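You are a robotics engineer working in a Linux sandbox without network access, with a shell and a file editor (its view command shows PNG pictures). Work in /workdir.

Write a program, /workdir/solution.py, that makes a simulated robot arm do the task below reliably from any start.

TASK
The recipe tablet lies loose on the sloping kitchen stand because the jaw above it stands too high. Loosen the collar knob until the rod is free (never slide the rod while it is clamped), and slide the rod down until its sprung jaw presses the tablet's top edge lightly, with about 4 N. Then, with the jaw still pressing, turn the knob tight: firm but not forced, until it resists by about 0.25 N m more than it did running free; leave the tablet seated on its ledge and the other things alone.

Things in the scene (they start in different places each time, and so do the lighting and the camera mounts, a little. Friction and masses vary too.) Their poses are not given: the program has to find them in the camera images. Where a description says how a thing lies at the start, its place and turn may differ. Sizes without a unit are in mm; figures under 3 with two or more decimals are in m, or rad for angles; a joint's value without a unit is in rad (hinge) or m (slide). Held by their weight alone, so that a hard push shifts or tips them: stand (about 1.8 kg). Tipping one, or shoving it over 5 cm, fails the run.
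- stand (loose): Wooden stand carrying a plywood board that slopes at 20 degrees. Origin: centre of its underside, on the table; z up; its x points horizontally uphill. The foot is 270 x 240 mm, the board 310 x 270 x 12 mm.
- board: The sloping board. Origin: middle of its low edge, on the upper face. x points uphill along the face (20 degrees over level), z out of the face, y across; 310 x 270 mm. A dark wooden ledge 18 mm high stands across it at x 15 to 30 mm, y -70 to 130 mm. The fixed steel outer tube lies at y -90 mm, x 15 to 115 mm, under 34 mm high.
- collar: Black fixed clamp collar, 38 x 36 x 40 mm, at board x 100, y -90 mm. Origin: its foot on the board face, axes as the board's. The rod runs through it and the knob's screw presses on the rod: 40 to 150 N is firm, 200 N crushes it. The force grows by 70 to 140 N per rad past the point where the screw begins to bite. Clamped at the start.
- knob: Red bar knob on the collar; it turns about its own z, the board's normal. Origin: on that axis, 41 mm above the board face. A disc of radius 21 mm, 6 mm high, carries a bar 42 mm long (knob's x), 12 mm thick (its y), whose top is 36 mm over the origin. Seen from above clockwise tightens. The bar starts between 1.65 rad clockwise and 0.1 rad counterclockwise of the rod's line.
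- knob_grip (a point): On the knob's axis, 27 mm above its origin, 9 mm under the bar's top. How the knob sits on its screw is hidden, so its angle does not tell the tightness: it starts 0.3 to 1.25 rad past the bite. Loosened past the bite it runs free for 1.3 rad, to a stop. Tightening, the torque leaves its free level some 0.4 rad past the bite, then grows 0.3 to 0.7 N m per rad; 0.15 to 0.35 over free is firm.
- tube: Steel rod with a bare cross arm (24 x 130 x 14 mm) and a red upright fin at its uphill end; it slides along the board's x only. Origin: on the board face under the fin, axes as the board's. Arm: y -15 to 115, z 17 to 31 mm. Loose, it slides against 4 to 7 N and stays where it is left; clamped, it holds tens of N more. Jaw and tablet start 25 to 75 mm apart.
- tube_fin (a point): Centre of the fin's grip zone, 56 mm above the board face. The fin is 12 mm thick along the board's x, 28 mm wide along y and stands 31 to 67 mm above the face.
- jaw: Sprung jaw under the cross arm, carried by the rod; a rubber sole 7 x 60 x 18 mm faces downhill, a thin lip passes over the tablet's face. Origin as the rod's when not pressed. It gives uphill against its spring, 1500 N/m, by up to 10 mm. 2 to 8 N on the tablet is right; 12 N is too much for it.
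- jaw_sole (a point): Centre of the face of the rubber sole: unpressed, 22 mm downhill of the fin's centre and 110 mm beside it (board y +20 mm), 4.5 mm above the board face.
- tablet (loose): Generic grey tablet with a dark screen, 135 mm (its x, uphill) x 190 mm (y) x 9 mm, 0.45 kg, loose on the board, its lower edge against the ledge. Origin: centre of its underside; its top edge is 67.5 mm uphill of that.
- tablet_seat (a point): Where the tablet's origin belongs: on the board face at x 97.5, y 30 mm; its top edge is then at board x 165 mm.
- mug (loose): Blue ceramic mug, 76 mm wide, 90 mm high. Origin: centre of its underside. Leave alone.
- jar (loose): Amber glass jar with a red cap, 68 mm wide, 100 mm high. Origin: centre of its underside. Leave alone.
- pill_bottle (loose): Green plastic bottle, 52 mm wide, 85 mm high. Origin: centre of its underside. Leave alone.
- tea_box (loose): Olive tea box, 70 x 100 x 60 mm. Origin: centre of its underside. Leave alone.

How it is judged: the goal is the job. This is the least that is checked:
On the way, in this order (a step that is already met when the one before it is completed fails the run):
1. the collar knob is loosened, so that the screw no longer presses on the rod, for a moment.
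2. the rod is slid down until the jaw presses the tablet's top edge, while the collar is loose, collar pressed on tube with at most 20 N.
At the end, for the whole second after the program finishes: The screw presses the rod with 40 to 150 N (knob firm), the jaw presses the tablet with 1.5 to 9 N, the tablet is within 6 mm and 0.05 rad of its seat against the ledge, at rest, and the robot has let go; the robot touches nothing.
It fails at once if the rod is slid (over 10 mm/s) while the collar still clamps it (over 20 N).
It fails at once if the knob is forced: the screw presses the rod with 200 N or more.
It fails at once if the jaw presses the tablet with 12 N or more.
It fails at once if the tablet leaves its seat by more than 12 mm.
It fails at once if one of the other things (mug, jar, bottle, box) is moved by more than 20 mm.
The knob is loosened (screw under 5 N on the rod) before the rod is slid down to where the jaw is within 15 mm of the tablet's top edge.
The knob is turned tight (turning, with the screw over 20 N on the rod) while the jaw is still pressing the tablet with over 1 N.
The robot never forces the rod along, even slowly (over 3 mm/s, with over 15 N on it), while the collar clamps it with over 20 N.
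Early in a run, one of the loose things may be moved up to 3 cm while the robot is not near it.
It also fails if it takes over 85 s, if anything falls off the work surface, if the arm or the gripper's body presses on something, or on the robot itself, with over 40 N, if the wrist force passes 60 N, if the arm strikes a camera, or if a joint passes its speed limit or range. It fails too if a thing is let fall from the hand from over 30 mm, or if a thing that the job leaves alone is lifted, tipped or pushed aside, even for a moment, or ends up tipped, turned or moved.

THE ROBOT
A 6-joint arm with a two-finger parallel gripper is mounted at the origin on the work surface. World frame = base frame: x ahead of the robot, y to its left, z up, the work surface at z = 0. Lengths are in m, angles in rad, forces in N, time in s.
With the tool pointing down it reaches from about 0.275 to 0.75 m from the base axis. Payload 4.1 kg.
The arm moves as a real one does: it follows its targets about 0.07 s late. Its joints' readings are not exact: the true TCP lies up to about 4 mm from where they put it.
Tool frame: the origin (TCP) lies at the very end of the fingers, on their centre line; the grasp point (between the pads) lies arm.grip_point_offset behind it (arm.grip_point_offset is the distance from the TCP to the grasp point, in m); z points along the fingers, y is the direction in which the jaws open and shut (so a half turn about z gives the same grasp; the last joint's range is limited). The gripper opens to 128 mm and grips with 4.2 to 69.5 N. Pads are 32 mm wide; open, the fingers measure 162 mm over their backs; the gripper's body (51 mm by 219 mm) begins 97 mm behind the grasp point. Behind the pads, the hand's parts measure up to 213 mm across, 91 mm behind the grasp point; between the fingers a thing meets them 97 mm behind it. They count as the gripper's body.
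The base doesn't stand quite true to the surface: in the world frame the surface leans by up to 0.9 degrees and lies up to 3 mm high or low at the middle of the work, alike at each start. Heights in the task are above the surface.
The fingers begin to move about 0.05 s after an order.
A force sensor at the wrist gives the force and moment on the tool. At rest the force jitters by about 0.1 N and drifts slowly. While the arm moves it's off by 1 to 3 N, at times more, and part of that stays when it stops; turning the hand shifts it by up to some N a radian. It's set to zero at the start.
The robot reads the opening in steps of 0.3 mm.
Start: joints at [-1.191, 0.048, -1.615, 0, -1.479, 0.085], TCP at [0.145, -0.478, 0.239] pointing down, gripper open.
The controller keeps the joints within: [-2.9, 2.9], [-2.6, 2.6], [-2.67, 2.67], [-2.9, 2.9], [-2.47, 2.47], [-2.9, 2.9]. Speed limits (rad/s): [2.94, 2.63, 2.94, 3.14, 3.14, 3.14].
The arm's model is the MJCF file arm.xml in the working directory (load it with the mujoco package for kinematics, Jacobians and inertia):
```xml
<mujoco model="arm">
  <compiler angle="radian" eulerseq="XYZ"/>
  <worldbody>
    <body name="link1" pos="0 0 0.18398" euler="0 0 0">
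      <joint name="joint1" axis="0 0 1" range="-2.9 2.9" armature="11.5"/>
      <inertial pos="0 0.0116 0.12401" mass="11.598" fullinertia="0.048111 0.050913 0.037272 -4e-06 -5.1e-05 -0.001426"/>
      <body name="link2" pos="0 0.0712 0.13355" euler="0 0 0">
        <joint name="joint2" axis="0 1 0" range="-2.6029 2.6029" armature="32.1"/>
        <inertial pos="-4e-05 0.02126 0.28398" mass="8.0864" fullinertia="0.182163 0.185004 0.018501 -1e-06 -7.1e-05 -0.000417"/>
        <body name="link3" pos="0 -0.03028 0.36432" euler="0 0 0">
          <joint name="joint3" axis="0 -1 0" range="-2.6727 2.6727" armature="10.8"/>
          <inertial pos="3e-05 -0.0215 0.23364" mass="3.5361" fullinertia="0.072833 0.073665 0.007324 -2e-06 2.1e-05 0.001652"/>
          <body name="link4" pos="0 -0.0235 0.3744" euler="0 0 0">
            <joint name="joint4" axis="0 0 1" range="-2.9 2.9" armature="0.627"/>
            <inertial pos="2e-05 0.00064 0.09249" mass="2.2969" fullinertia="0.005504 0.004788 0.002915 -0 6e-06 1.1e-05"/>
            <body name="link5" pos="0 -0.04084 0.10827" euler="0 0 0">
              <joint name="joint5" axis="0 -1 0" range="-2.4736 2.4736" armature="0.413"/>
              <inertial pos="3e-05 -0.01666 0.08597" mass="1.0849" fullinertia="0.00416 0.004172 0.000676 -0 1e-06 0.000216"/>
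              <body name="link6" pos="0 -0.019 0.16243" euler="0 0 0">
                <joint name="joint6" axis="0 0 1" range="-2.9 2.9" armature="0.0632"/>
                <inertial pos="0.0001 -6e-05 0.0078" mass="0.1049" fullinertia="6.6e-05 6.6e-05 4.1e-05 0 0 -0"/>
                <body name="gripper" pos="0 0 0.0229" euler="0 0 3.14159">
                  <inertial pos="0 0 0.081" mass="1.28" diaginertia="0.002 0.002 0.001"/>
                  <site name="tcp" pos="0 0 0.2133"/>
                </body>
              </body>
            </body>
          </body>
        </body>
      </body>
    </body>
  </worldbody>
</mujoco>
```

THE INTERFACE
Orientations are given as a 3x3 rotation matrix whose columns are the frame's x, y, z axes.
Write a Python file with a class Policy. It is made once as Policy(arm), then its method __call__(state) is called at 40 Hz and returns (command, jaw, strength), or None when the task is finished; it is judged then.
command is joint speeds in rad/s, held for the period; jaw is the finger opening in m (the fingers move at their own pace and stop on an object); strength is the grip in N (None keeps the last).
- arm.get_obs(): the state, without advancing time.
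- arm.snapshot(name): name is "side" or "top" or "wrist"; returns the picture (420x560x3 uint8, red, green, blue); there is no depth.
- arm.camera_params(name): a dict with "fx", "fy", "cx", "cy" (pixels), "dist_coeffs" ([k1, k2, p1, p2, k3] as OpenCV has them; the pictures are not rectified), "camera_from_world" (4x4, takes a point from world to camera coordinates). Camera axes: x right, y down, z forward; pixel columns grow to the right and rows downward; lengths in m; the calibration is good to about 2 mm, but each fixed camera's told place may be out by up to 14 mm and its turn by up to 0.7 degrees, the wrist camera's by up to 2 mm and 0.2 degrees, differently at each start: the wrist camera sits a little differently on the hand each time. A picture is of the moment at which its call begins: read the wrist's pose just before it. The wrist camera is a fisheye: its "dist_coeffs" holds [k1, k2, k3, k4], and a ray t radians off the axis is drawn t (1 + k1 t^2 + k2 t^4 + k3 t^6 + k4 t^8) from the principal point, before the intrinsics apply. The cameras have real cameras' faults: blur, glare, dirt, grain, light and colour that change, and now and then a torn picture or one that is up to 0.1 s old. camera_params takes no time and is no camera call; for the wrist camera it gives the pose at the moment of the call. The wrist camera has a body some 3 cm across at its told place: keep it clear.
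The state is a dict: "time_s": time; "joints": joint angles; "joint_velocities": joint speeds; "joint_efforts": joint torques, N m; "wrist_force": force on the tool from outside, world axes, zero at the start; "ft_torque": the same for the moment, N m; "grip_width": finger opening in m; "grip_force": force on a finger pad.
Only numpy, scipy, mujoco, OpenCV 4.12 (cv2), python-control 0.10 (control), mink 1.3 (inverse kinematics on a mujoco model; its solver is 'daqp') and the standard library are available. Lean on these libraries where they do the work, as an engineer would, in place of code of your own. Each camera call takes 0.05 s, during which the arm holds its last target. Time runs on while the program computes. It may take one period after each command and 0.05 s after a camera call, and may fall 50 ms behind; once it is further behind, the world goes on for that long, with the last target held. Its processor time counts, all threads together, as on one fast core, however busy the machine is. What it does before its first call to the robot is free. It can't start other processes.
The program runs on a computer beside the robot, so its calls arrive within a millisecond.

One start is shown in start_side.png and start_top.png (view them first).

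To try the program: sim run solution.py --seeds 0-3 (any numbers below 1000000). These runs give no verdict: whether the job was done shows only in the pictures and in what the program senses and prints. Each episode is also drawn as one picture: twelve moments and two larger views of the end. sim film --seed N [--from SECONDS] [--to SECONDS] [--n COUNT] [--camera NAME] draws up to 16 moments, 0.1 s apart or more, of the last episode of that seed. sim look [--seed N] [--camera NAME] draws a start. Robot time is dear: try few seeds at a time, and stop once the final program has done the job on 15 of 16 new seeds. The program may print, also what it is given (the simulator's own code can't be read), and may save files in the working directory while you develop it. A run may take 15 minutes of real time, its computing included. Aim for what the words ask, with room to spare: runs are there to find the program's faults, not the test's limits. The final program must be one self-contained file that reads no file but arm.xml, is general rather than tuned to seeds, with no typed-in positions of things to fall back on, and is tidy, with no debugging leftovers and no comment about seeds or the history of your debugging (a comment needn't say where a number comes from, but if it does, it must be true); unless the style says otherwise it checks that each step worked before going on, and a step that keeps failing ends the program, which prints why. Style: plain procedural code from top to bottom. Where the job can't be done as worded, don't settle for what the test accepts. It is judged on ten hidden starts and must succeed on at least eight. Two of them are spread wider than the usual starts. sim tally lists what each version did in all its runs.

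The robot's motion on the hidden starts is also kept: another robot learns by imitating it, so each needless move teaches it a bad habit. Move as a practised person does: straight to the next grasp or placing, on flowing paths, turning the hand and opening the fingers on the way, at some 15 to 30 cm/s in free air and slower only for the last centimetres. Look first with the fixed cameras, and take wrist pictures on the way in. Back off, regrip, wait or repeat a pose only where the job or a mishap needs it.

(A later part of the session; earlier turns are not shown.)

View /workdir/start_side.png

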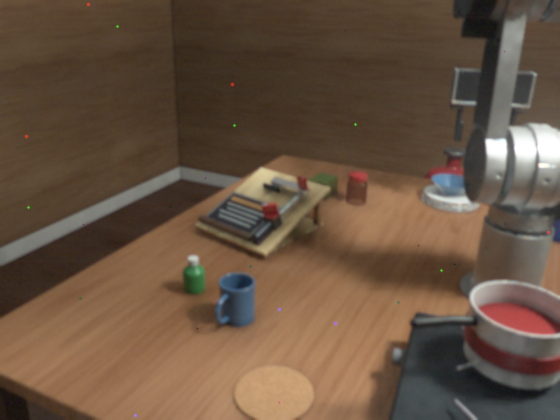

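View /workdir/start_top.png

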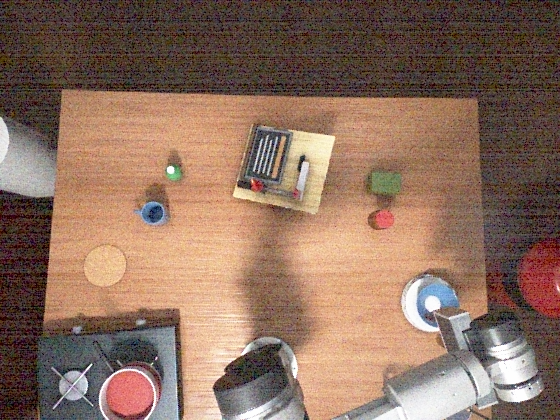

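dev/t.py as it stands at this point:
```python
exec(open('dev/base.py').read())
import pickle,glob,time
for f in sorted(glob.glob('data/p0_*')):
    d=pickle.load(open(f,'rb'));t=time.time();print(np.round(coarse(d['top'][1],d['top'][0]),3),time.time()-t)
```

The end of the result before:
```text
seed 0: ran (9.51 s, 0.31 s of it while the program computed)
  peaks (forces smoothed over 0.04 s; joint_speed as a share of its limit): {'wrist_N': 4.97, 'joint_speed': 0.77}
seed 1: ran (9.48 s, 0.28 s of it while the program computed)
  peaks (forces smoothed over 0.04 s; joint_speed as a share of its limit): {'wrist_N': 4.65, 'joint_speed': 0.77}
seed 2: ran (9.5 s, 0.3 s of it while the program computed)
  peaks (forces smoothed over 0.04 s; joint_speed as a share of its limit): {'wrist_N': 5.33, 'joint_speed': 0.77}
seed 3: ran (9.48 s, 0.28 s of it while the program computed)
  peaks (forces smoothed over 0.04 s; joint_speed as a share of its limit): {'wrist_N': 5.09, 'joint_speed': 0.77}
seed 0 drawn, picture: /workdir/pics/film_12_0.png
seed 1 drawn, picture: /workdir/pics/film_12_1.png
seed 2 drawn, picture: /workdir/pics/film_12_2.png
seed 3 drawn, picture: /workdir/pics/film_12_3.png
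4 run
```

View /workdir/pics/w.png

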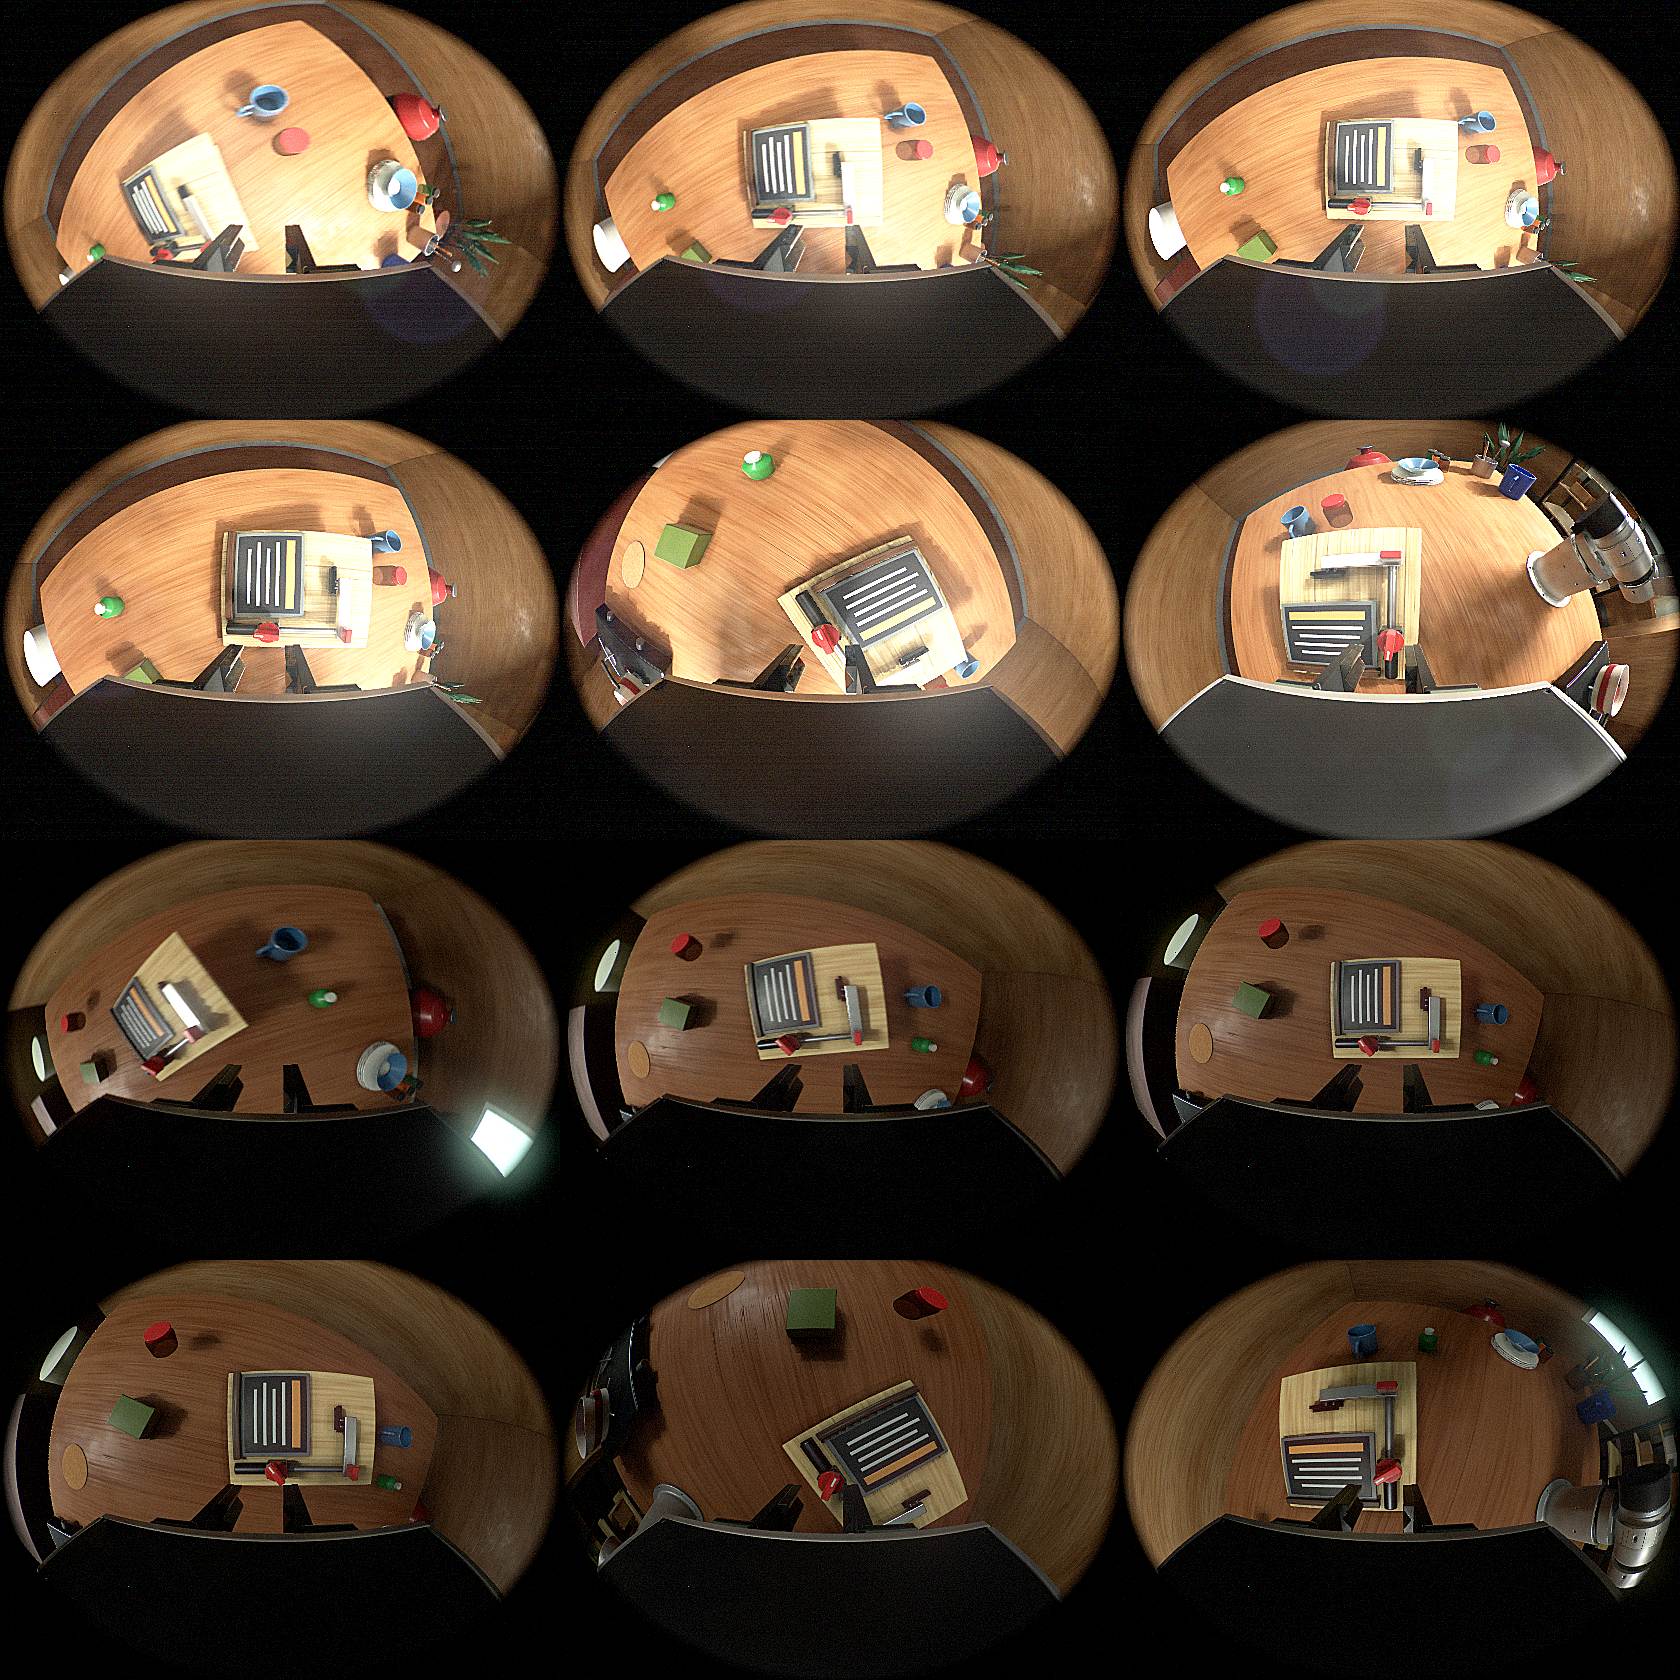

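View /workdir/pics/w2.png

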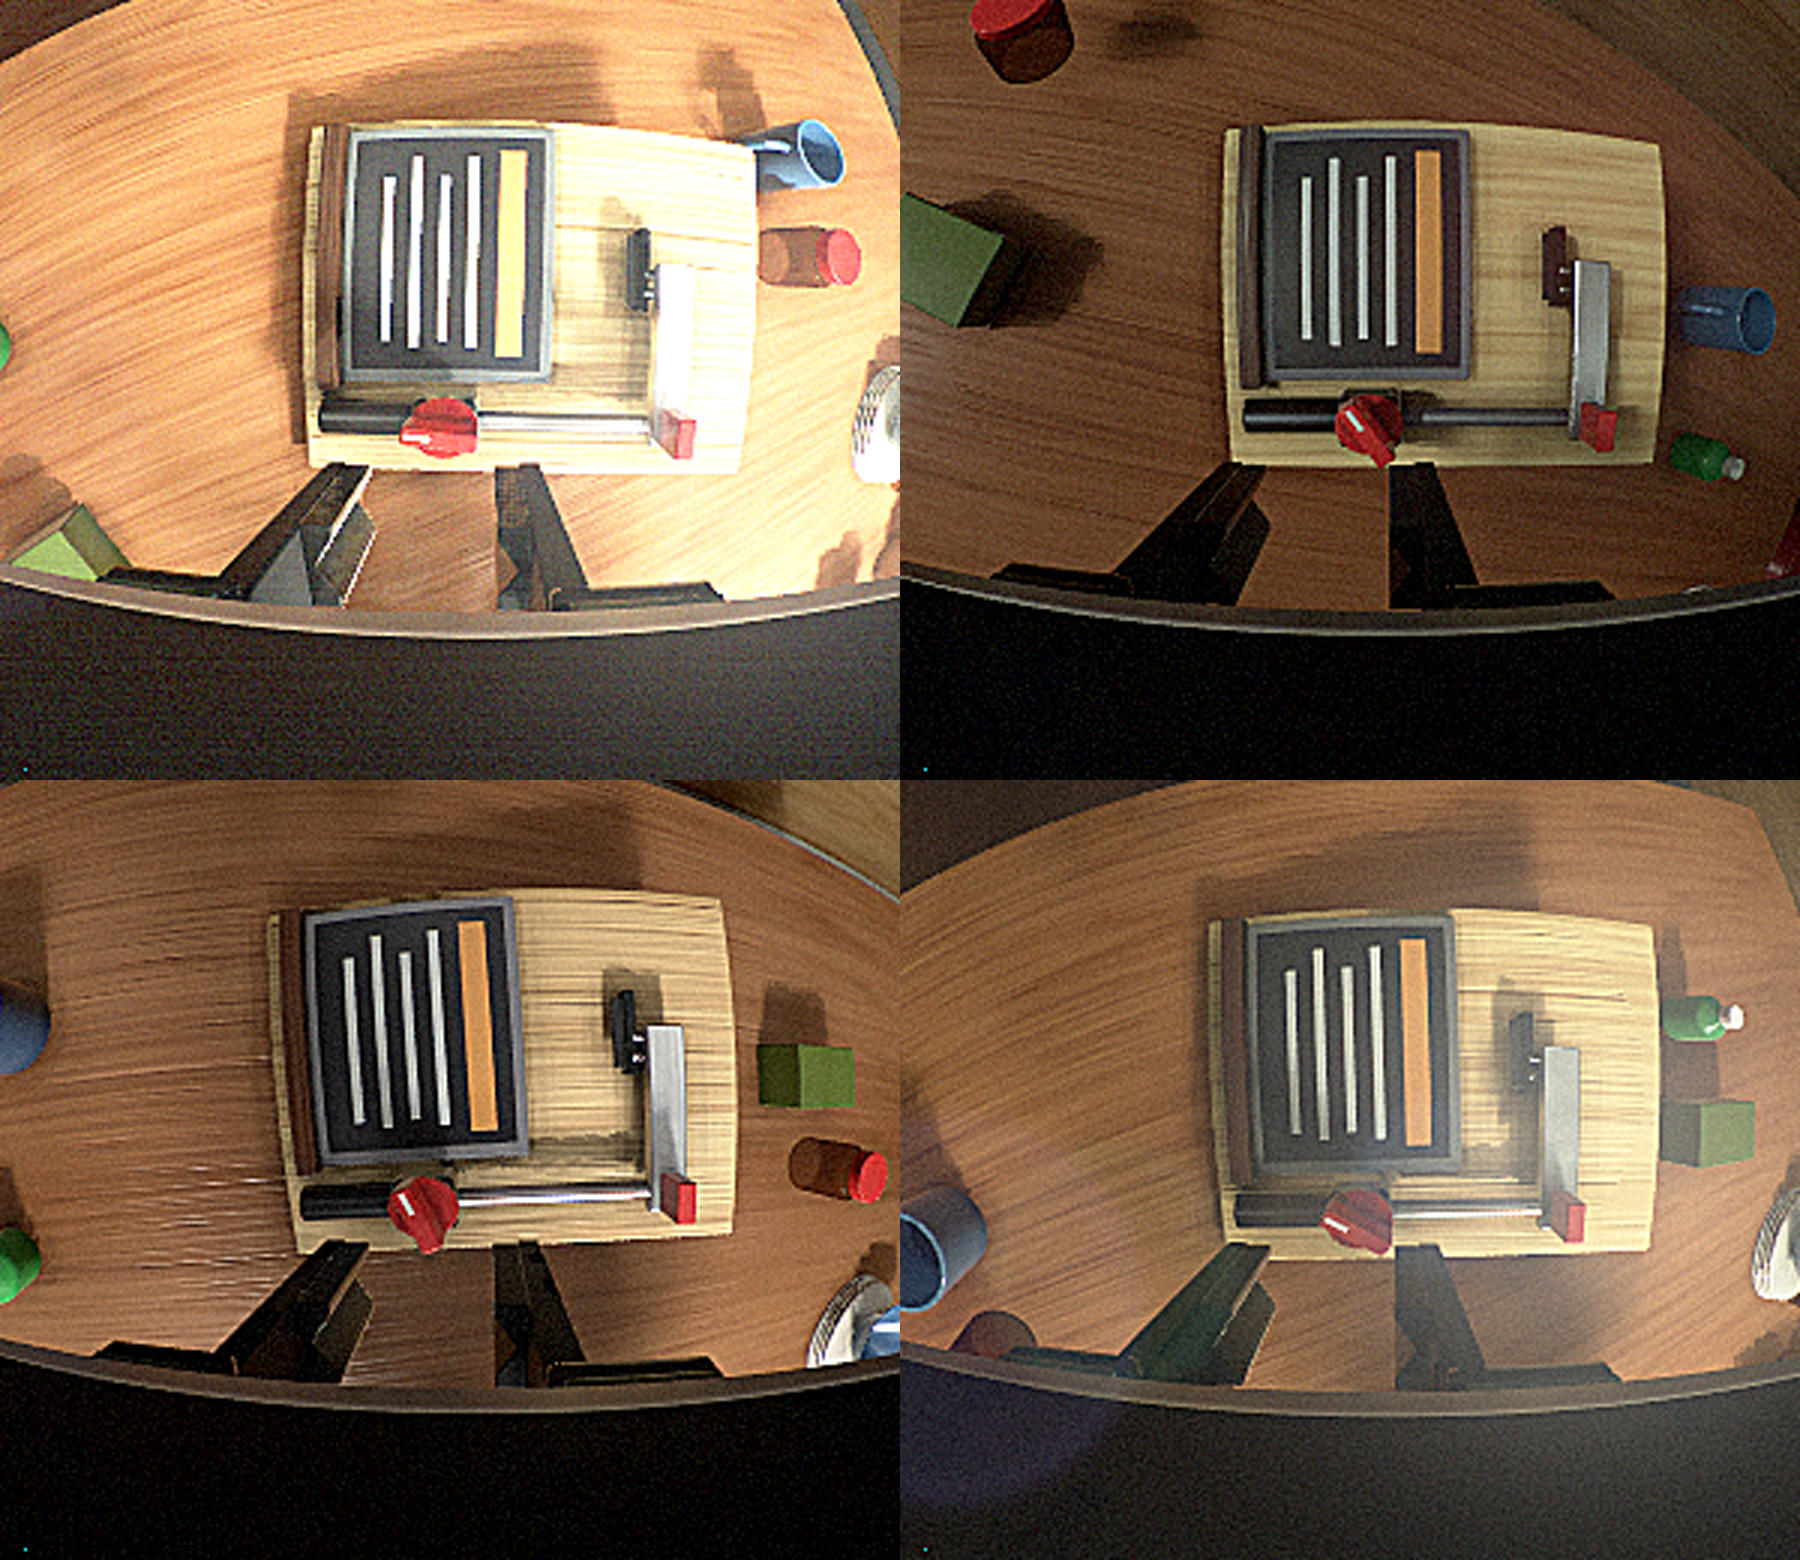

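```bash
cd /workdir; cat > dev/t2.py <<'E'
exec(open('dev/base.py').read())
import pickle,glob,time
np.set_printoptions(precision=3,suppress=True,linewidth=200)
d=pickle.load(open(sorted(glob.glob('data/p1_*'))[1],'rb'))
for i,(s,q) in enumerate(d['log']):
    if i%6==0 or 58<i<66: print(i,round(s['time_s'],3),(s['joints']-q)*1000,s['joint_velocities'][[0,5]],s['wrist_force'],s['ft_torque'],round(s['grip_width'],4))
for c,im,s in d['pics']:
    p,R=fk(s['joints']);T=np.eye(4);T[:3,:3]=R;T[:3,3]=p
    print((np.linalg.inv(T)@np.linalg.inv(c['camera_from_world']))[:3,3]*1000)
E
python3 dev/t2.py; python3 -c "import matplotlib"
```

```text
0 0.408 [-0.031 -0.     0.009 -0.007  0.017  0.012] [ 0.001 -0.002] [0.009 0.011 0.055] [ 0.001  0.002 -0.004] 0.1284
6 0.558 [-4.595  0.438  0.354  1.028  0.322 -0.336] [ 0.025 -0.003] [-0.242  0.053  0.271] [-0.01   0.042 -0.006] 0.1107
12 0.708 [-16.219   1.624   2.058   3.016   1.486  -1.127] [0.172 0.012] [-0.76  -0.239 -0.691] [-0.026  0.06  -0.009] 0.0792
18 0.858 [-30.124   2.889   3.569   5.635   2.005  -1.94 ] [0.383 0.026] [-1.047 -0.091 -0.638] [-0.023  0.058  0.001] 0.0498
24 1.008 [-45.89    4.261   4.466   8.832   2.96   -2.995] [0.61  0.041] [-0.619 -0.547  0.301] [-0.041  0.032  0.012] 0.0453
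30 1.158 [-61.001   5.674   5.541  11.911   3.918  -3.989] [0.837 0.056] [-0.485 -0.483 -1.376] [-0.042 -0.007  0.022] 0.045
36 1.308 [-73.271   6.745   6.442  14.562   4.769  -4.819] [1.032 0.068] [0.819 1.173 1.113] [-0.016 -0.075  0.032] 0.045
42 1.458 [-81.505   7.421   7.029  16.487   5.353  -5.447] [1.179 0.075] [ 3.054  3.    -1.221] [ 0.036 -0.126  0.053] 0.045
48 1.608 [-85.043   7.64    7.294  17.5     5.702  -5.755] [1.26  0.085] [ 1.906  5.354 -1.688] [ 0.129 -0.18   0.076] 0.045
54 1.758 [-83.543   7.407   7.195  17.538   5.7    -5.765] [1.272 0.082] [ 2.267  4.286 -0.485] [ 0.223 -0.175  0.104] 0.045
59 1.883 [-78.55    6.843   6.848  16.839   5.473  -5.504] [1.222 0.079] [2.469 6.706 0.988] [ 0.305 -0.154  0.114] 0.045
60 1.958 [-28.907   1.903   3.301   9.58    3.272  -3.177] [0.695 0.031] [ 3.844 12.227 -0.536] [ 0.861 -0.199  0.133] 0.045
61 1.983 [-41.8     2.677   4.066  13.239   4.187  -4.113] [0.585 0.05 ] [ 2.319  7.715 -0.706] [ 0.482 -0.107  0.116] 0.045
62 2.008 [-54.64    3.604   4.965  15.061   4.579  -4.495] [0.641 0.063] [ 2.131  4.431 -1.29 ] [ 0.192 -0.04   0.113] 0.045
63 2.033 [-64.435   4.532   5.719  15.073   4.577  -4.695] [0.761 0.068] [ 1.732  3.724 -0.762] [ 0.061 -0.019  0.106] 0.045
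64 2.058 [-70.383   5.353   6.268  14.397   4.475  -4.79 ] [0.888 0.068] [ 1.109  3.581 -0.349] [ 0.054 -0.028  0.109] 0.045
65 2.083 [-72.883   5.944   6.556  13.823   4.424  -4.8  ] [0.985 0.069] [ 3.297  5.187 -0.451] [ 0.13  -0.047  0.118] 0.045
66 2.108 [-72.725   6.298   6.634  13.608   4.477  -4.716] [1.041 0.068] [ 1.943  5.907 -0.746] [ 0.226 -0.068  0.13 ] 0.045
72 2.258 [-54.071   4.88    5.017  12.286   4.021  -3.981] [0.921 0.059] [ 3.305  9.366 -0.757] [ 0.482 -0.005  0.144] 0.045
78 2.408 [-36.478   2.527   3.824   9.154   3.018  -3.001] [0.669 0.043] [ 1.455  8.467 -0.123] [0.487 0.071 0.151] 0.045
84 2.608 [-22.312   1.212   2.92    5.382   1.766  -1.788] [0.318 0.027] [ 1.033  7.759 -0.034] [0.344 0.099 0.138] 0.045
90 2.758 [-9.842  0.797  1.985  3.014  1.107 -0.977] [0.236 0.014] [0.226 9.291 0.142] [0.504 0.15  0.149] 0.045
96 2.908 [-0.591 -0.356  1.215  0.721  0.353 -0.28 ] [0.04  0.006] [ 0.351  9.05  -0.785] [0.467 0.161 0.153] 0.045
102 3.058 [-0.073 -0.394  1.184 -0.068  0.102 -0.034] [-0.004 -0.   ] [ 0.649  8.65  -0.755] [0.435 0.147 0.147] 0.045
108 3.208 [-0.79  -0.387  1.179 -0.105  0.063 -0.012] [-0.    -0.002] [ 0.781  8.75  -1.007] [0.428 0.149 0.151] 0.045
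114 3.408 [-1.363 -0.614  2.076 -0.107 -0.83  -0.801] [0.    0.008] [ 0.743  8.764 -0.655] [0.433 0.152 0.156] 0.045
120 3.558 [ -8.292  -3.951  13.453  -0.653 -10.894  -9.458] [0.067 0.123] [ 0.576  8.181 -0.053] [0.355 0.131 0.143] 0.045
126 3.708 [-13.025  -6.525  21.704  -1.814 -18.536 -18.048] [0.174 0.263] [ 0.951  8.586 -0.139] [0.389 0.125 0.162] 0.045
132 3.858 [-10.302  -4.047  16.02   -1.274 -17.587 -17.748] [0.189 0.281] [ 0.35   9.147 -1.721] [0.469 0.157 0.156] 0.045
138 4.008 [-3.085  0.175  4.643 -0.455 -8.371 -8.769] [0.101 0.155] [ 0.08   9.615 -2.49 ] [0.504 0.183 0.152] 0.045
144 4.158 [ 1.186  1.5   -0.656 -0.244 -0.522 -0.642] [-0.001  0.018] [ 0.729  9.    -0.976] [0.462 0.149 0.144] 0.045
150 4.308 [ 0.531  0.163  2.538 -0.272 -0.009  0.104] [-0.006 -0.003] [ 0.933  8.788 -0.717] [0.431 0.136 0.152] 0.045
156 4.508 [-0.113 -0.5    2.716 -0.247  0.007  0.255] [ 0.001 -0.001] [ 0.533  8.791 -0.935] [0.427 0.146 0.144] 0.045
162 4.658 [ 1.046 -1.431  4.382  0.16  -2.929 27.475] [-0.008 -0.318] [ 0.78   8.661 -0.775] [0.434 0.154 0.14 ] 0.045
168 4.808 [ 3.469 -4.036  9.488  1.76  -8.852 83.132] [-0.04  -1.123] [ 0.18   9.405 -0.233] [0.431 0.149 0.147] 0.045
174 4.958 [  4.897  -5.027  12.369   2.822 -12.97  123.137] [-0.066 -1.77 ] [-1.579  9.168 -1.054] [0.447 0.157 0.149] 0.045
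180 5.108 [  4.472  -4.307  11.019   2.822 -12.754 122.587] [-0.071 -1.842] [-1.902 10.596 -1.694] [0.456 0.17  0.165] 0.045
186 5.258 [ 2.506 -2.743  6.583  2.431 -8.324 81.664] [-0.05  -1.298] [-3.294 11.193 -3.481] [0.463 0.187 0.165] 0.045
192 5.408 [ 0.205 -1.157  1.688  1.869 -2.41  25.882] [-0.018 -0.47 ] [-4.277 10.2   -2.717] [0.471 0.194 0.149] 0.045
198 5.558 [-0.479 -0.779  0.466  1.061 -0.045  1.551] [-0.001 -0.031] [-3.847 10.595 -1.935] [0.47  0.187 0.147] 0.045
204 5.708 [-0.463 -0.765  0.909  0.477  0.041  0.208] [ 0.002 -0.002] [-4.282 10.595 -2.032] [0.46  0.192 0.144] 0.045
210 5.908 [-0.456 -0.338  1.107  0.131  0.046 -1.196] [-0.001 -0.001] [-4.317 10.686 -1.993] [0.464 0.189 0.139] 0.045
216 6.058 [ -0.471  -0.027   1.087   0.038   0.037 -18.057] [0.    0.224] [-3.955 10.401 -1.751] [0.472 0.191 0.153] 0.045
222 6.208 [ -0.48    0.001   1.094  -0.001   0.046 -49.455] [0.    0.664] [-3.924 10.869 -1.65 ] [0.469 0.194 0.156] 0.045
228 6.358 [ -0.468   0.004   1.105  -0.013   0.053 -86.67 ] [-0.001  1.212] [-3.13  10.972 -2.059] [0.463 0.189 0.169] 0.045
234 6.508 [  -0.468    0.003    1.098   -0.006    0.042 -121.532] [0.001 1.737] [-1.646 10.126 -1.712] [0.461 0.173 0.175] 0.045
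240 6.658 [  -0.482    0.005    1.106    0.       0.045 -148.032] [-0.002  2.146] [-0.872  9.196 -1.49 ] [0.448 0.161 0.175] 0.045
246 6.808 [  -0.46     0.006    1.091   -0.001    0.049 -162.223] [-0.001  2.379] [ 0.5    9.036 -1.771] [0.432 0.151 0.157] 0.045
252 6.958 [  -0.483    0.012    1.094   -0.007    0.055 -162.079] [0.002 2.407] [0.395 7.6   0.123] [0.415 0.131 0.122] 0.045
258 7.108 [  -0.464    0.036    1.113   -0.007    0.062 -147.661] [-0.001  2.218] [1.297 6.374 0.96 ] [0.396 0.138 0.084] 0.045
264 7.258 [  -0.472    0.01     1.098   -0.023    0.047 -120.957] [-0.001  1.842] [1.181 3.245 0.832] [0.394 0.131 0.048] 0.045
270 7.408 [ -0.469   0.014   1.101  -0.005   0.045 -85.98 ] [-0.002  1.339] [0.254 2.129 1.519] [0.367 0.126 0.018] 0.045
276 7.558 [ -0.484  -0.006   1.089  -0.007   0.05  -48.759] [-0.     0.786] [-0.209  1.795  1.316] [0.38  0.133 0.007] 0.045
282 7.708 [ -0.466   0.013   1.086  -0.001   0.043 -17.299] [0.002 0.303] [-0.156  1.793  1.611] [ 0.376  0.138 -0.004] 0.045
288 7.858 [-0.276  0.004  1.093 -0.026  0.046 -1.489] [0.002 0.033] [-0.346  1.684  1.508] [ 0.375  0.137 -0.01 ] 0.045
294 8.008 [-0.091  0.014  1.09  -0.025  0.046 -0.08 ] [0.001 0.001] [-0.355  1.669  1.63 ] [ 0.38   0.14  -0.007] 0.045
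[  78.358   19.732 -193.925]
[  78.36    19.728 -193.919]
[  78.359   19.72  -193.914]
[  78.362   19.726 -193.91 ]
[  78.361   19.73  -193.926]
[  78.367   19.728 -193.921]
```

```bash
cd /workdir; cat > dev/plot.py <<'E'
import numpy as np,cv2
COL=[(0,0,220),(0,150,0),(220,0,0),(0,0,0),(200,0,200),(0,160,200),(160,160,0)]
def plot(x,Y,title='',w=620,h=300,ylim=None):
    im=np.full((h,w,3),255,np.uint8);Y=np.array(Y,float).reshape(len(x),-1);x=np.array(x,float)
    if len(x)<2:return im
    lo,hi=ylim or (np.nanmin(Y),np.nanmax(Y));hi+=1e-9;x0,x1=x.min(),x.max()+1e-9
    def ticks(a,b):
        s=10**np.floor(np.log10((b-a)/4));s*=min([1,2,5,10],key=lambda k:abs((b-a)/(s*k)-7));return np.arange(np.ceil(a/s),b/s)*s
    X=lambda v:45+(v-x0)/(x1-x0)*(w-55);Yp=lambda v:h-20-(v-lo)/(hi-lo)*(h-40)
    for t in ticks(lo,hi): cv2.line(im,(45,int(Yp(t))),(w,int(Yp(t))),(225,)*3);cv2.putText(im,'%.3g'%t,(0,int(Yp(t))+4),0,.38,(0,0,0))
    for t in ticks(x0,x1): cv2.line(im,(int(X(t)),15),(int(X(t)),h-20),(225,)*3);cv2.putText(im,'%.4g'%t,(int(X(t))-10,h-5),0,.38,(0,0,0))
    for k in range(Y.shape[1]): cv2.polylines(im,[(np.c_[X(x),Yp(Y[:,k])]*16).astype(np.int32)],False,COL[k],1,cv2.LINE_AA,4)
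    cv2.putText(im,title,(50,12),0,.45,(0,0,0));return im
def grid(L,n):
    L=L+[L[0]*0]*(-len(L)%n);return np.vstack([np.hstack(L[i:i+n]) for i in range(0,len(L),n)])
E
cat > dev/t2.py <<'E'
exec(open('dev/base.py').read());exec(open('dev/plot.py').read())
import pickle,glob,time
L=[]
for f in sorted(glob.glob('data/p1_*')):
    d=pickle.load(open(f,'rb'));S=[s for s,q in d['log']];t=[s['time_s'] for s in S];R=[fk(s['joints'])[1] for s in S]
    L+=[plot(t,[s['wrist_force'] for s in S],'F world'),plot(t,[r.T@s['wrist_force'] for r,s in zip(R,S)],'F tool'),plot(t,[np.r_[r.T@s['ft_torque'],s['joints'][5]/10,s['joint_efforts'][5]/10] for r,s in zip(R,S)],'T tool, q6/10, eff6/10')]
cv2.imwrite('pics/p.png',grid(L,3))
E
python3 dev/t2.py
```

View /workdir/pics/p.png

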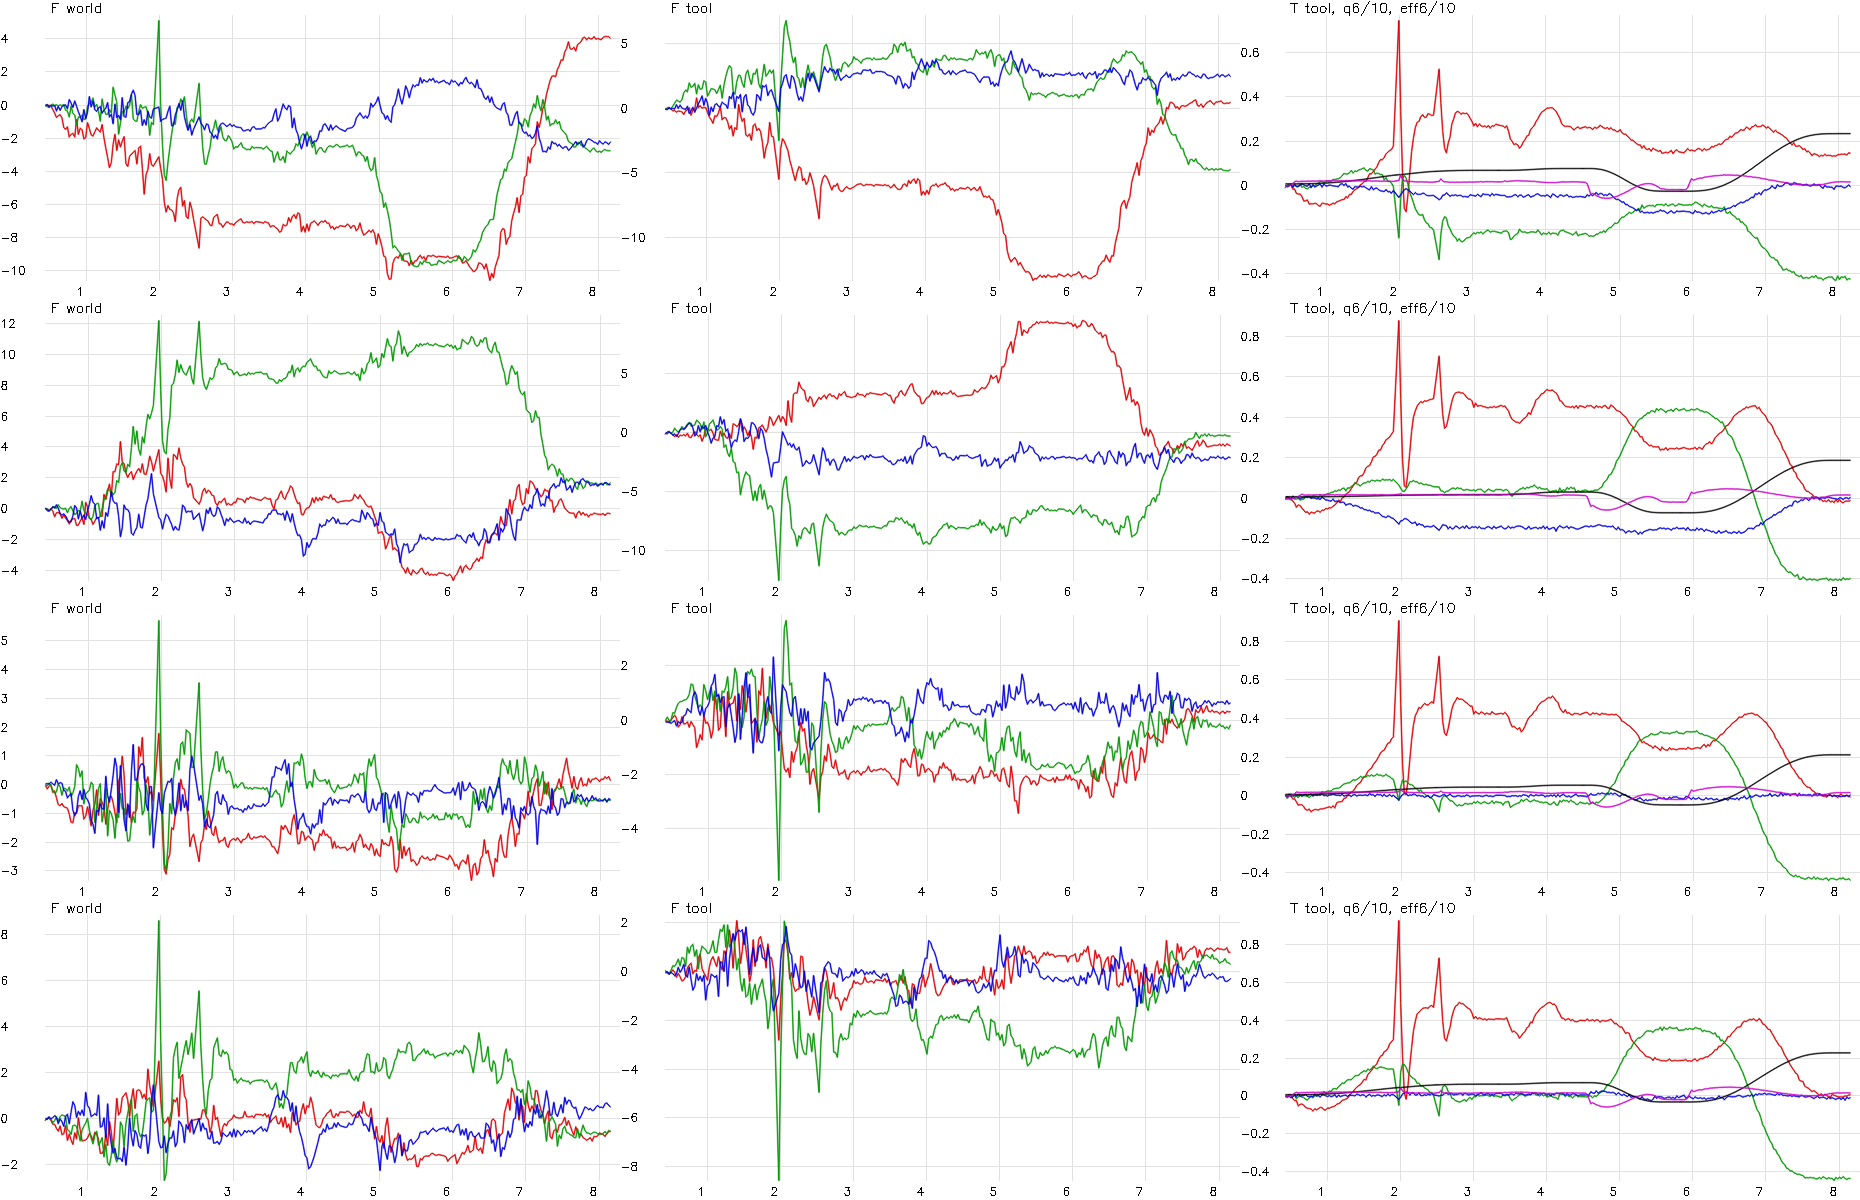

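```bash
cd /workdir; cat > dev/t3.py <<'E'
exec(open('dev/base.py').read());exec(open('dev/plot.py').read())
import pickle,glob,time
np.set_printoptions(precision=3,suppress=True,linewidth=200)
L=[]
for f in sorted(glob.glob('data/p1_*')):
    d=pickle.load(open(f,'rb'));S=[s for s,q in d['log']];t=np.array([s['time_s'] for s in S]);R=np.array([fk(s['joints'])[1] for s in S])
    q=np.array([s['joints'] for s in S]);F=np.array([s['wrist_force'] for s in S]);T=np.array([s['ft_torque'] for s in S])
    Ft=np.einsum('nji,nj->ni',R,F);Tt=np.einsum('nji,nj->ni',R,T)
    ok=(t<1.9)|(t>3)
    rv=Rot.from_matrix(R@R[0].T).as_rotvec()
    for nm,X in dict(R=(R-R[0]).reshape(-1,9),x=R[:,:,0]-R[0,:,0],y=R[:,:,1]-R[0,:,1],g=R[:,2]-R[0,2],rv=rv,rvg=np.c_[rv,R[:,2]-R[0,2]],q=q-q[0]).items():
        print(nm,[np.round((Y[ok]-X[ok]@np.linalg.lstsq(X[ok],Y[ok],rcond=None)[0]).std(0),3) for Y in (F,Ft,T,Tt)])
    print()
    k=t>4.4
    L+=[plot(q[k,5],F[k],'F world vs q6'),plot(q[k,5],Ft[k],'F tool'),plot(q[k,5],Tt[k,2],'Tz')]
cv2.imwrite('pics/p.png',grid(L,3))
E
python3 dev/t3.py
```

View /workdir/pics/p.png

```text
R [array([0.472, 0.364, 0.379]), array([0.402, 0.428, 0.386]), array([0.014, 0.016, 0.005]), array([0.02 , 0.006, 0.005])]
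x [array([0.549, 0.39 , 0.48 ]), array([0.423, 0.547, 0.469]), array([0.034, 0.053, 0.013]), array([0.036, 0.021, 0.006])]
y [array([0.555, 0.397, 0.468]), array([0.423, 0.544, 0.459]), array([0.031, 0.054, 0.013]), array([0.035, 0.02 , 0.006])]
g [array([0.557, 0.42 , 0.476]), array([0.42 , 0.549, 0.457]), array([0.032, 0.053, 0.014]), array([0.035, 0.02 , 0.006])]
rv [array([1.254, 1.751, 0.529]), array([0.924, 2.037, 0.49 ]), array([0.041, 0.052, 0.032]), array([0.047, 0.022, 0.014])]
rvg [array([0.553, 0.373, 0.413]), array([0.408, 0.529, 0.406]), array([0.025, 0.027, 0.006]), array([0.033, 0.007, 0.006])]
q [array([0.877, 1.185, 0.421]), array([0.734, 1.327, 0.391]), array([0.053, 0.048, 0.021]), array([0.042, 0.042, 0.01 ])]

R [array([0.438, 0.378, 0.463]), array([0.386, 0.45 , 0.448]), array([0.014, 0.014, 0.006]), array([0.019, 0.007, 0.006])]
x [array([0.531, 0.453, 0.59 ]), array([0.406, 0.57 , 0.546]), array([0.03 , 0.051, 0.006]), array([0.042, 0.02 , 0.006])]
y [array([0.534, 0.688, 0.813]), array([0.527, 0.57 , 0.911]), array([0.133, 0.054, 0.007]), array([0.032, 0.14 , 0.006])]
g [array([0.64 , 0.535, 0.586]), array([0.397, 0.677, 0.556]), array([0.03 , 0.054, 0.009]), array([0.032, 0.021, 0.008])]
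rv [array([1.217, 0.697, 0.621]), array([0.809, 1.455, 0.563]), array([0.037, 0.031, 0.022]), array([0.11 , 0.021, 0.019])]
rvg [array([0.507, 0.431, 0.533]), array([0.393, 0.523, 0.521]), array([0.025, 0.024, 0.006]), array([0.028, 0.007, 0.006])]
q [array([0.994, 0.61 , 0.512]), array([0.828, 1.127, 0.527]), array([0.023, 0.056, 0.017]), array([0.08 , 0.033, 0.014])]

R [array([0.404, 0.401, 0.393]), array([0.34 , 0.472, 0.374]), array([0.014, 0.014, 0.005]), array([0.02 , 0.006, 0.005])]
x [array([0.493, 0.567, 0.51 ]), array([0.515, 0.562, 0.492]), array([0.032, 0.056, 0.007]), array([0.039, 0.023, 0.006])]
y [array([0.494, 0.557, 0.51 ]), array([0.494, 0.547, 0.5  ]), array([0.043, 0.052, 0.006]), array([0.034, 0.024, 0.006])]
g [array([0.486, 0.554, 0.508]), array([0.495, 0.566, 0.491]), array([0.029, 0.057, 0.007]), array([0.034, 0.023, 0.006])]
rv [array([0.49 , 0.59 , 0.512]), array([0.409, 0.597, 0.491]), array([0.036, 0.026, 0.007]), array([0.098, 0.019, 0.007])]
rvg [array([0.47 , 0.419, 0.494]), array([0.345, 0.511, 0.475]), array([0.026, 0.025, 0.006]), array([0.031, 0.007, 0.006])]
q [array([0.487, 0.557, 0.475]), array([0.512, 0.53 , 0.446]), array([0.037, 0.055, 0.006]), array([0.071, 0.041, 0.005])]

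R [array([0.365, 0.391, 0.469]), array([0.341, 0.438, 0.447]), array([0.013, 0.014, 0.005]), array([0.019, 0.006, 0.005])]
x [array([0.489, 0.581, 0.595]), array([0.5  , 0.599, 0.576]), array([0.036, 0.053, 0.007]), array([0.035, 0.023, 0.006])]
y [array([0.487, 0.58 , 0.594]), array([0.504, 0.597, 0.576]), array([0.032, 0.053, 0.007]), array([0.034, 0.02 , 0.006])]
g [array([0.486, 0.571, 0.593]), array([0.506, 0.589, 0.576]), array([0.032, 0.053, 0.007]), array([0.034, 0.023, 0.006])]
rv [array([0.721, 0.502, 0.557]), array([0.582, 0.596, 0.514]), array([0.037, 0.028, 0.01 ]), array([0.102, 0.019, 0.01 ])]
rvg [array([0.477, 0.47 , 0.497]), array([0.355, 0.57 , 0.474]), array([0.022, 0.026, 0.005]), array([0.031, 0.007, 0.005])]
q [array([0.647, 0.532, 0.542]), array([0.512, 0.511, 0.541]), array([0.046, 0.046, 0.008]), array([0.074, 0.044, 0.006])]
```

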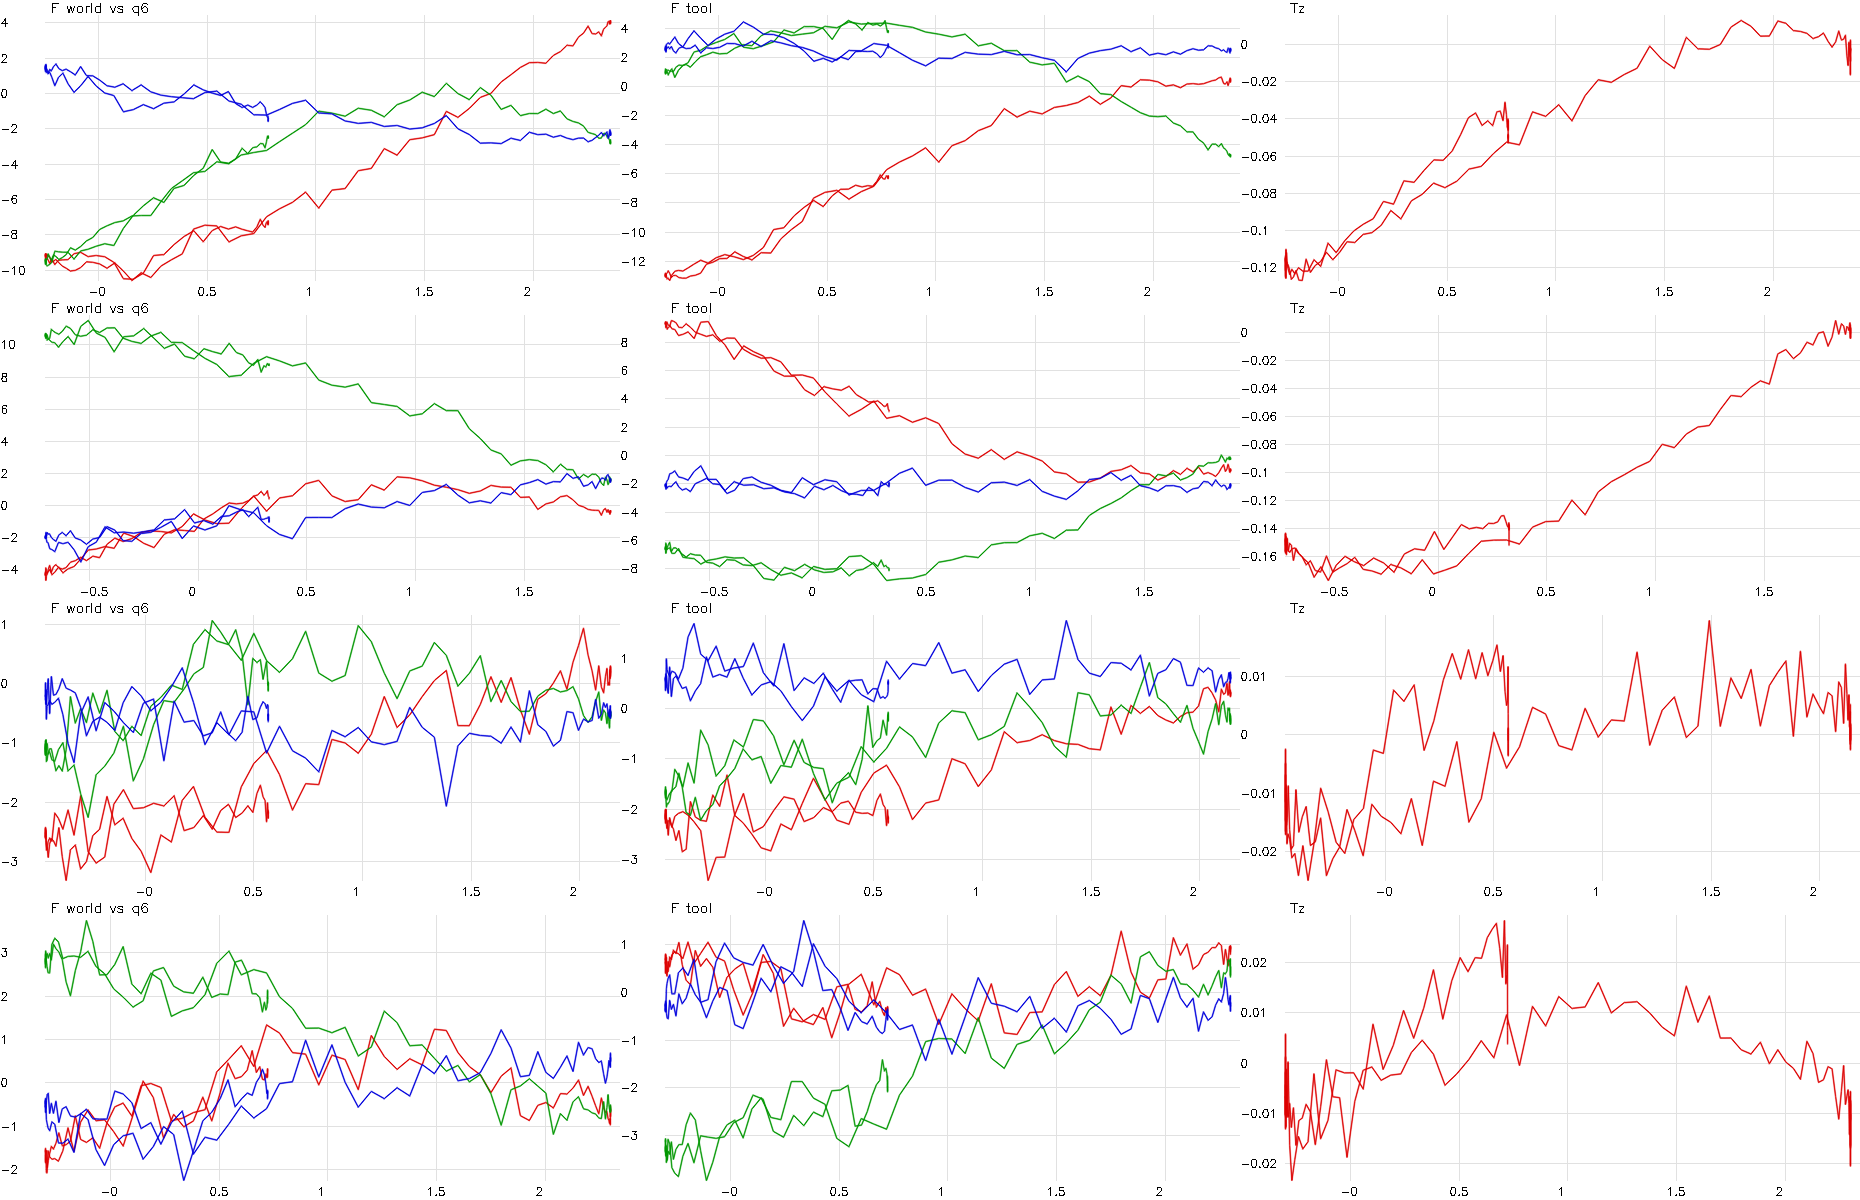

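```bash
cd /workdir; cat > dev/t3.py <<'E'
exec(open('dev/base.py').read());exec(open('dev/plot.py').read())
import pickle,glob,time
np.set_printoptions(precision=3,suppress=True,linewidth=200)
def sk(v): return np.cross(v[:,None,:],np.eye(3)[None]).transpose(0,2,1)
for f in sorted(glob.glob('data/p1_*')):
    d=pickle.load(open(f,'rb'));S=[s for s,q in d['log']];t=np.array([s['time_s'] for s in S]);R=np.array([fk(s['joints'])[1] for s in S])
    q=np.array([s['joints'] for s in S]);F=np.array([s['wrist_force'] for s in S]);T=np.array([s['ft_torque'] for s in S])
    Ft=np.einsum('nji,nj->ni',R,F);Tt=np.einsum('nji,nj->ni',R,T)
    ok=(t<1.9)|(t>3)
    def fit(nm,X,Y):
        b=np.linalg.lstsq(X[ok].reshape(-1,X.shape[-1]),Y[ok].ravel(),rcond=None)[0];print(nm,b,(Y-X@b)[ok].std(0));return b
    dR=R-R[0]
    fit('F=(R-R0)b',dR,F)
    G=sk(np.tile([0,0,1.],(len(t),1)))@dR
    fit('T=(R-R0)c+g',np.concatenate([dR,G],2),T)
    for nm,X in dict(x=R[:,:,0]-R[0,:,0],y=R[:,:,1]-R[0,:,1],g=R[:,2]-R[0,2],ex=R[:,0]-R[0,0],ey=R[:,1]-R[0,1],sc=np.c_[np.sin(q[:,5])-np.sin(q[0,5]),np.cos(q[:,5])-np.cos(q[0,5])]).items():
        b=np.linalg.lstsq(X[ok],Tt[ok,2],rcond=None)[0];print('  Tz',nm,b,(Tt[:,2]-X@b)[ok].std())
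    X=R[:,2]-R[0,2];print(np.linalg.lstsq(X[ok],np.c_[Ft,Tt][ok],rcond=None)[0])
    print()
E
python3 dev/t3.py
```

```text
F=(R-R0)b [-7.118 -3.636  0.41 ] [0.551 0.406 0.495]
T=(R-R0)c+g [-0.037 -0.029 -0.047  0.23   0.15   1.295] [0.031 0.028 0.029]
  Tz x [ 0.007 -0.076  0.021] 0.006002243575530433
  Tz y [-0.078 -0.002  0.017] 0.005987611459588524
  Tz g [ 0.216  0.088 -1.257] 0.005916539597067394
  Tz ex [ 0.007 -0.078 -0.021] 0.006060167793246153
  Tz ey [-0.084 -0.005 -0.02 ] 0.006022622311842837
  Tz sc [-0.017  0.001] 0.047924714808438885
[[  22.385   -2.713   -0.783    0.101   -0.487    0.216]
 [   3.818   22.762   -0.054    0.458    0.161    0.088]
 [-122.649  -62.346   45.087    1.82    -4.362   -1.257]]

F=(R-R0)b [ 5.025 -1.86  -4.048] [0.508 0.44  0.588]
T=(R-R0)c+g [-0.129  0.47  -0.003  0.441  0.139  1.246] [0.029 0.028 0.018]
  Tz x [-0.064 -0.079  0.027] 0.006082877512805542
  Tz y [-0.079  0.048 -0.045] 0.0063497507274375125
  Tz g [ 0.177 -0.268 -0.896] 0.007539842387615974
  Tz ex [-0.061 -0.083  0.019] 0.006185828461587744
  Tz ey [-0.091  0.064 -0.035] 0.006124009347443538
  Tz sc [0.114 0.116] 0.07294835612572875
[[-18.128   4.843  -0.156  -0.041  -1.322   0.177]
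 [ -5.783 -19.376   0.084   1.318   0.039  -0.268]
 [ 86.36  -25.723 -33.734   0.094   0.686  -0.896]]

F=(R-R0)b [-0.831 -1.299 -0.153] [0.501 0.57  0.5  ]
T=(R-R0)c+g [-0.015 -0.031  0.004 -0.013  0.032  1.274] [0.031 0.028 0.007]
  Tz x [ 0.013 -0.007  0.019] 0.0057240224554389926
  Tz y [-0.013  0.003  0.05 ] 0.005790693914776194
  Tz g [ 0.039  0.038 -0.18 ] 0.005726997094998598
  Tz ex [ 0.015 -0.01  -0.005] 0.006101566125782518
  Tz ey [-0.014 -0.013 -0.02 ] 0.005731853150737305
  Tz sc [0.018 0.008] 0.006572561810616547
[[  3.375   3.128   0.013  -0.055  -1.199   0.039]
 [ -1.956   3.371  -0.203   1.173   0.028   0.038]
 [-16.828 -24.003  11.051   0.436  -0.516  -0.18 ]]

F=(R-R0)b [ 1.412 -1.288 -0.322] [0.507 0.579 0.602]
T=(R-R0)c+g [-0.022 -0.014  0.013 -0.002  0.009  1.242] [0.031 0.027 0.009]
  Tz x [ 0.027 -0.01   0.024] 0.005530807753403084
  Tz y [-0.014 -0.014  0.037] 0.005556900381968786
  Tz g [ 0.027  0.085 -0.292] 0.005541481611860887
  Tz ex [ 0.024 -0.015 -0.039] 0.005933832775562721
  Tz ey [-0.019 -0.026 -0.025] 0.005554909241117926
  Tz sc [0.027 0.016] 0.005509428928455478
[[ -0.931   5.548  -0.57    0.046  -1.231   0.027]
 [ -3.826  -0.752   0.057   1.208   0.113   0.085]
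 [ 17.836 -25.881  -3.241  -0.116  -0.409  -0.292]]
```

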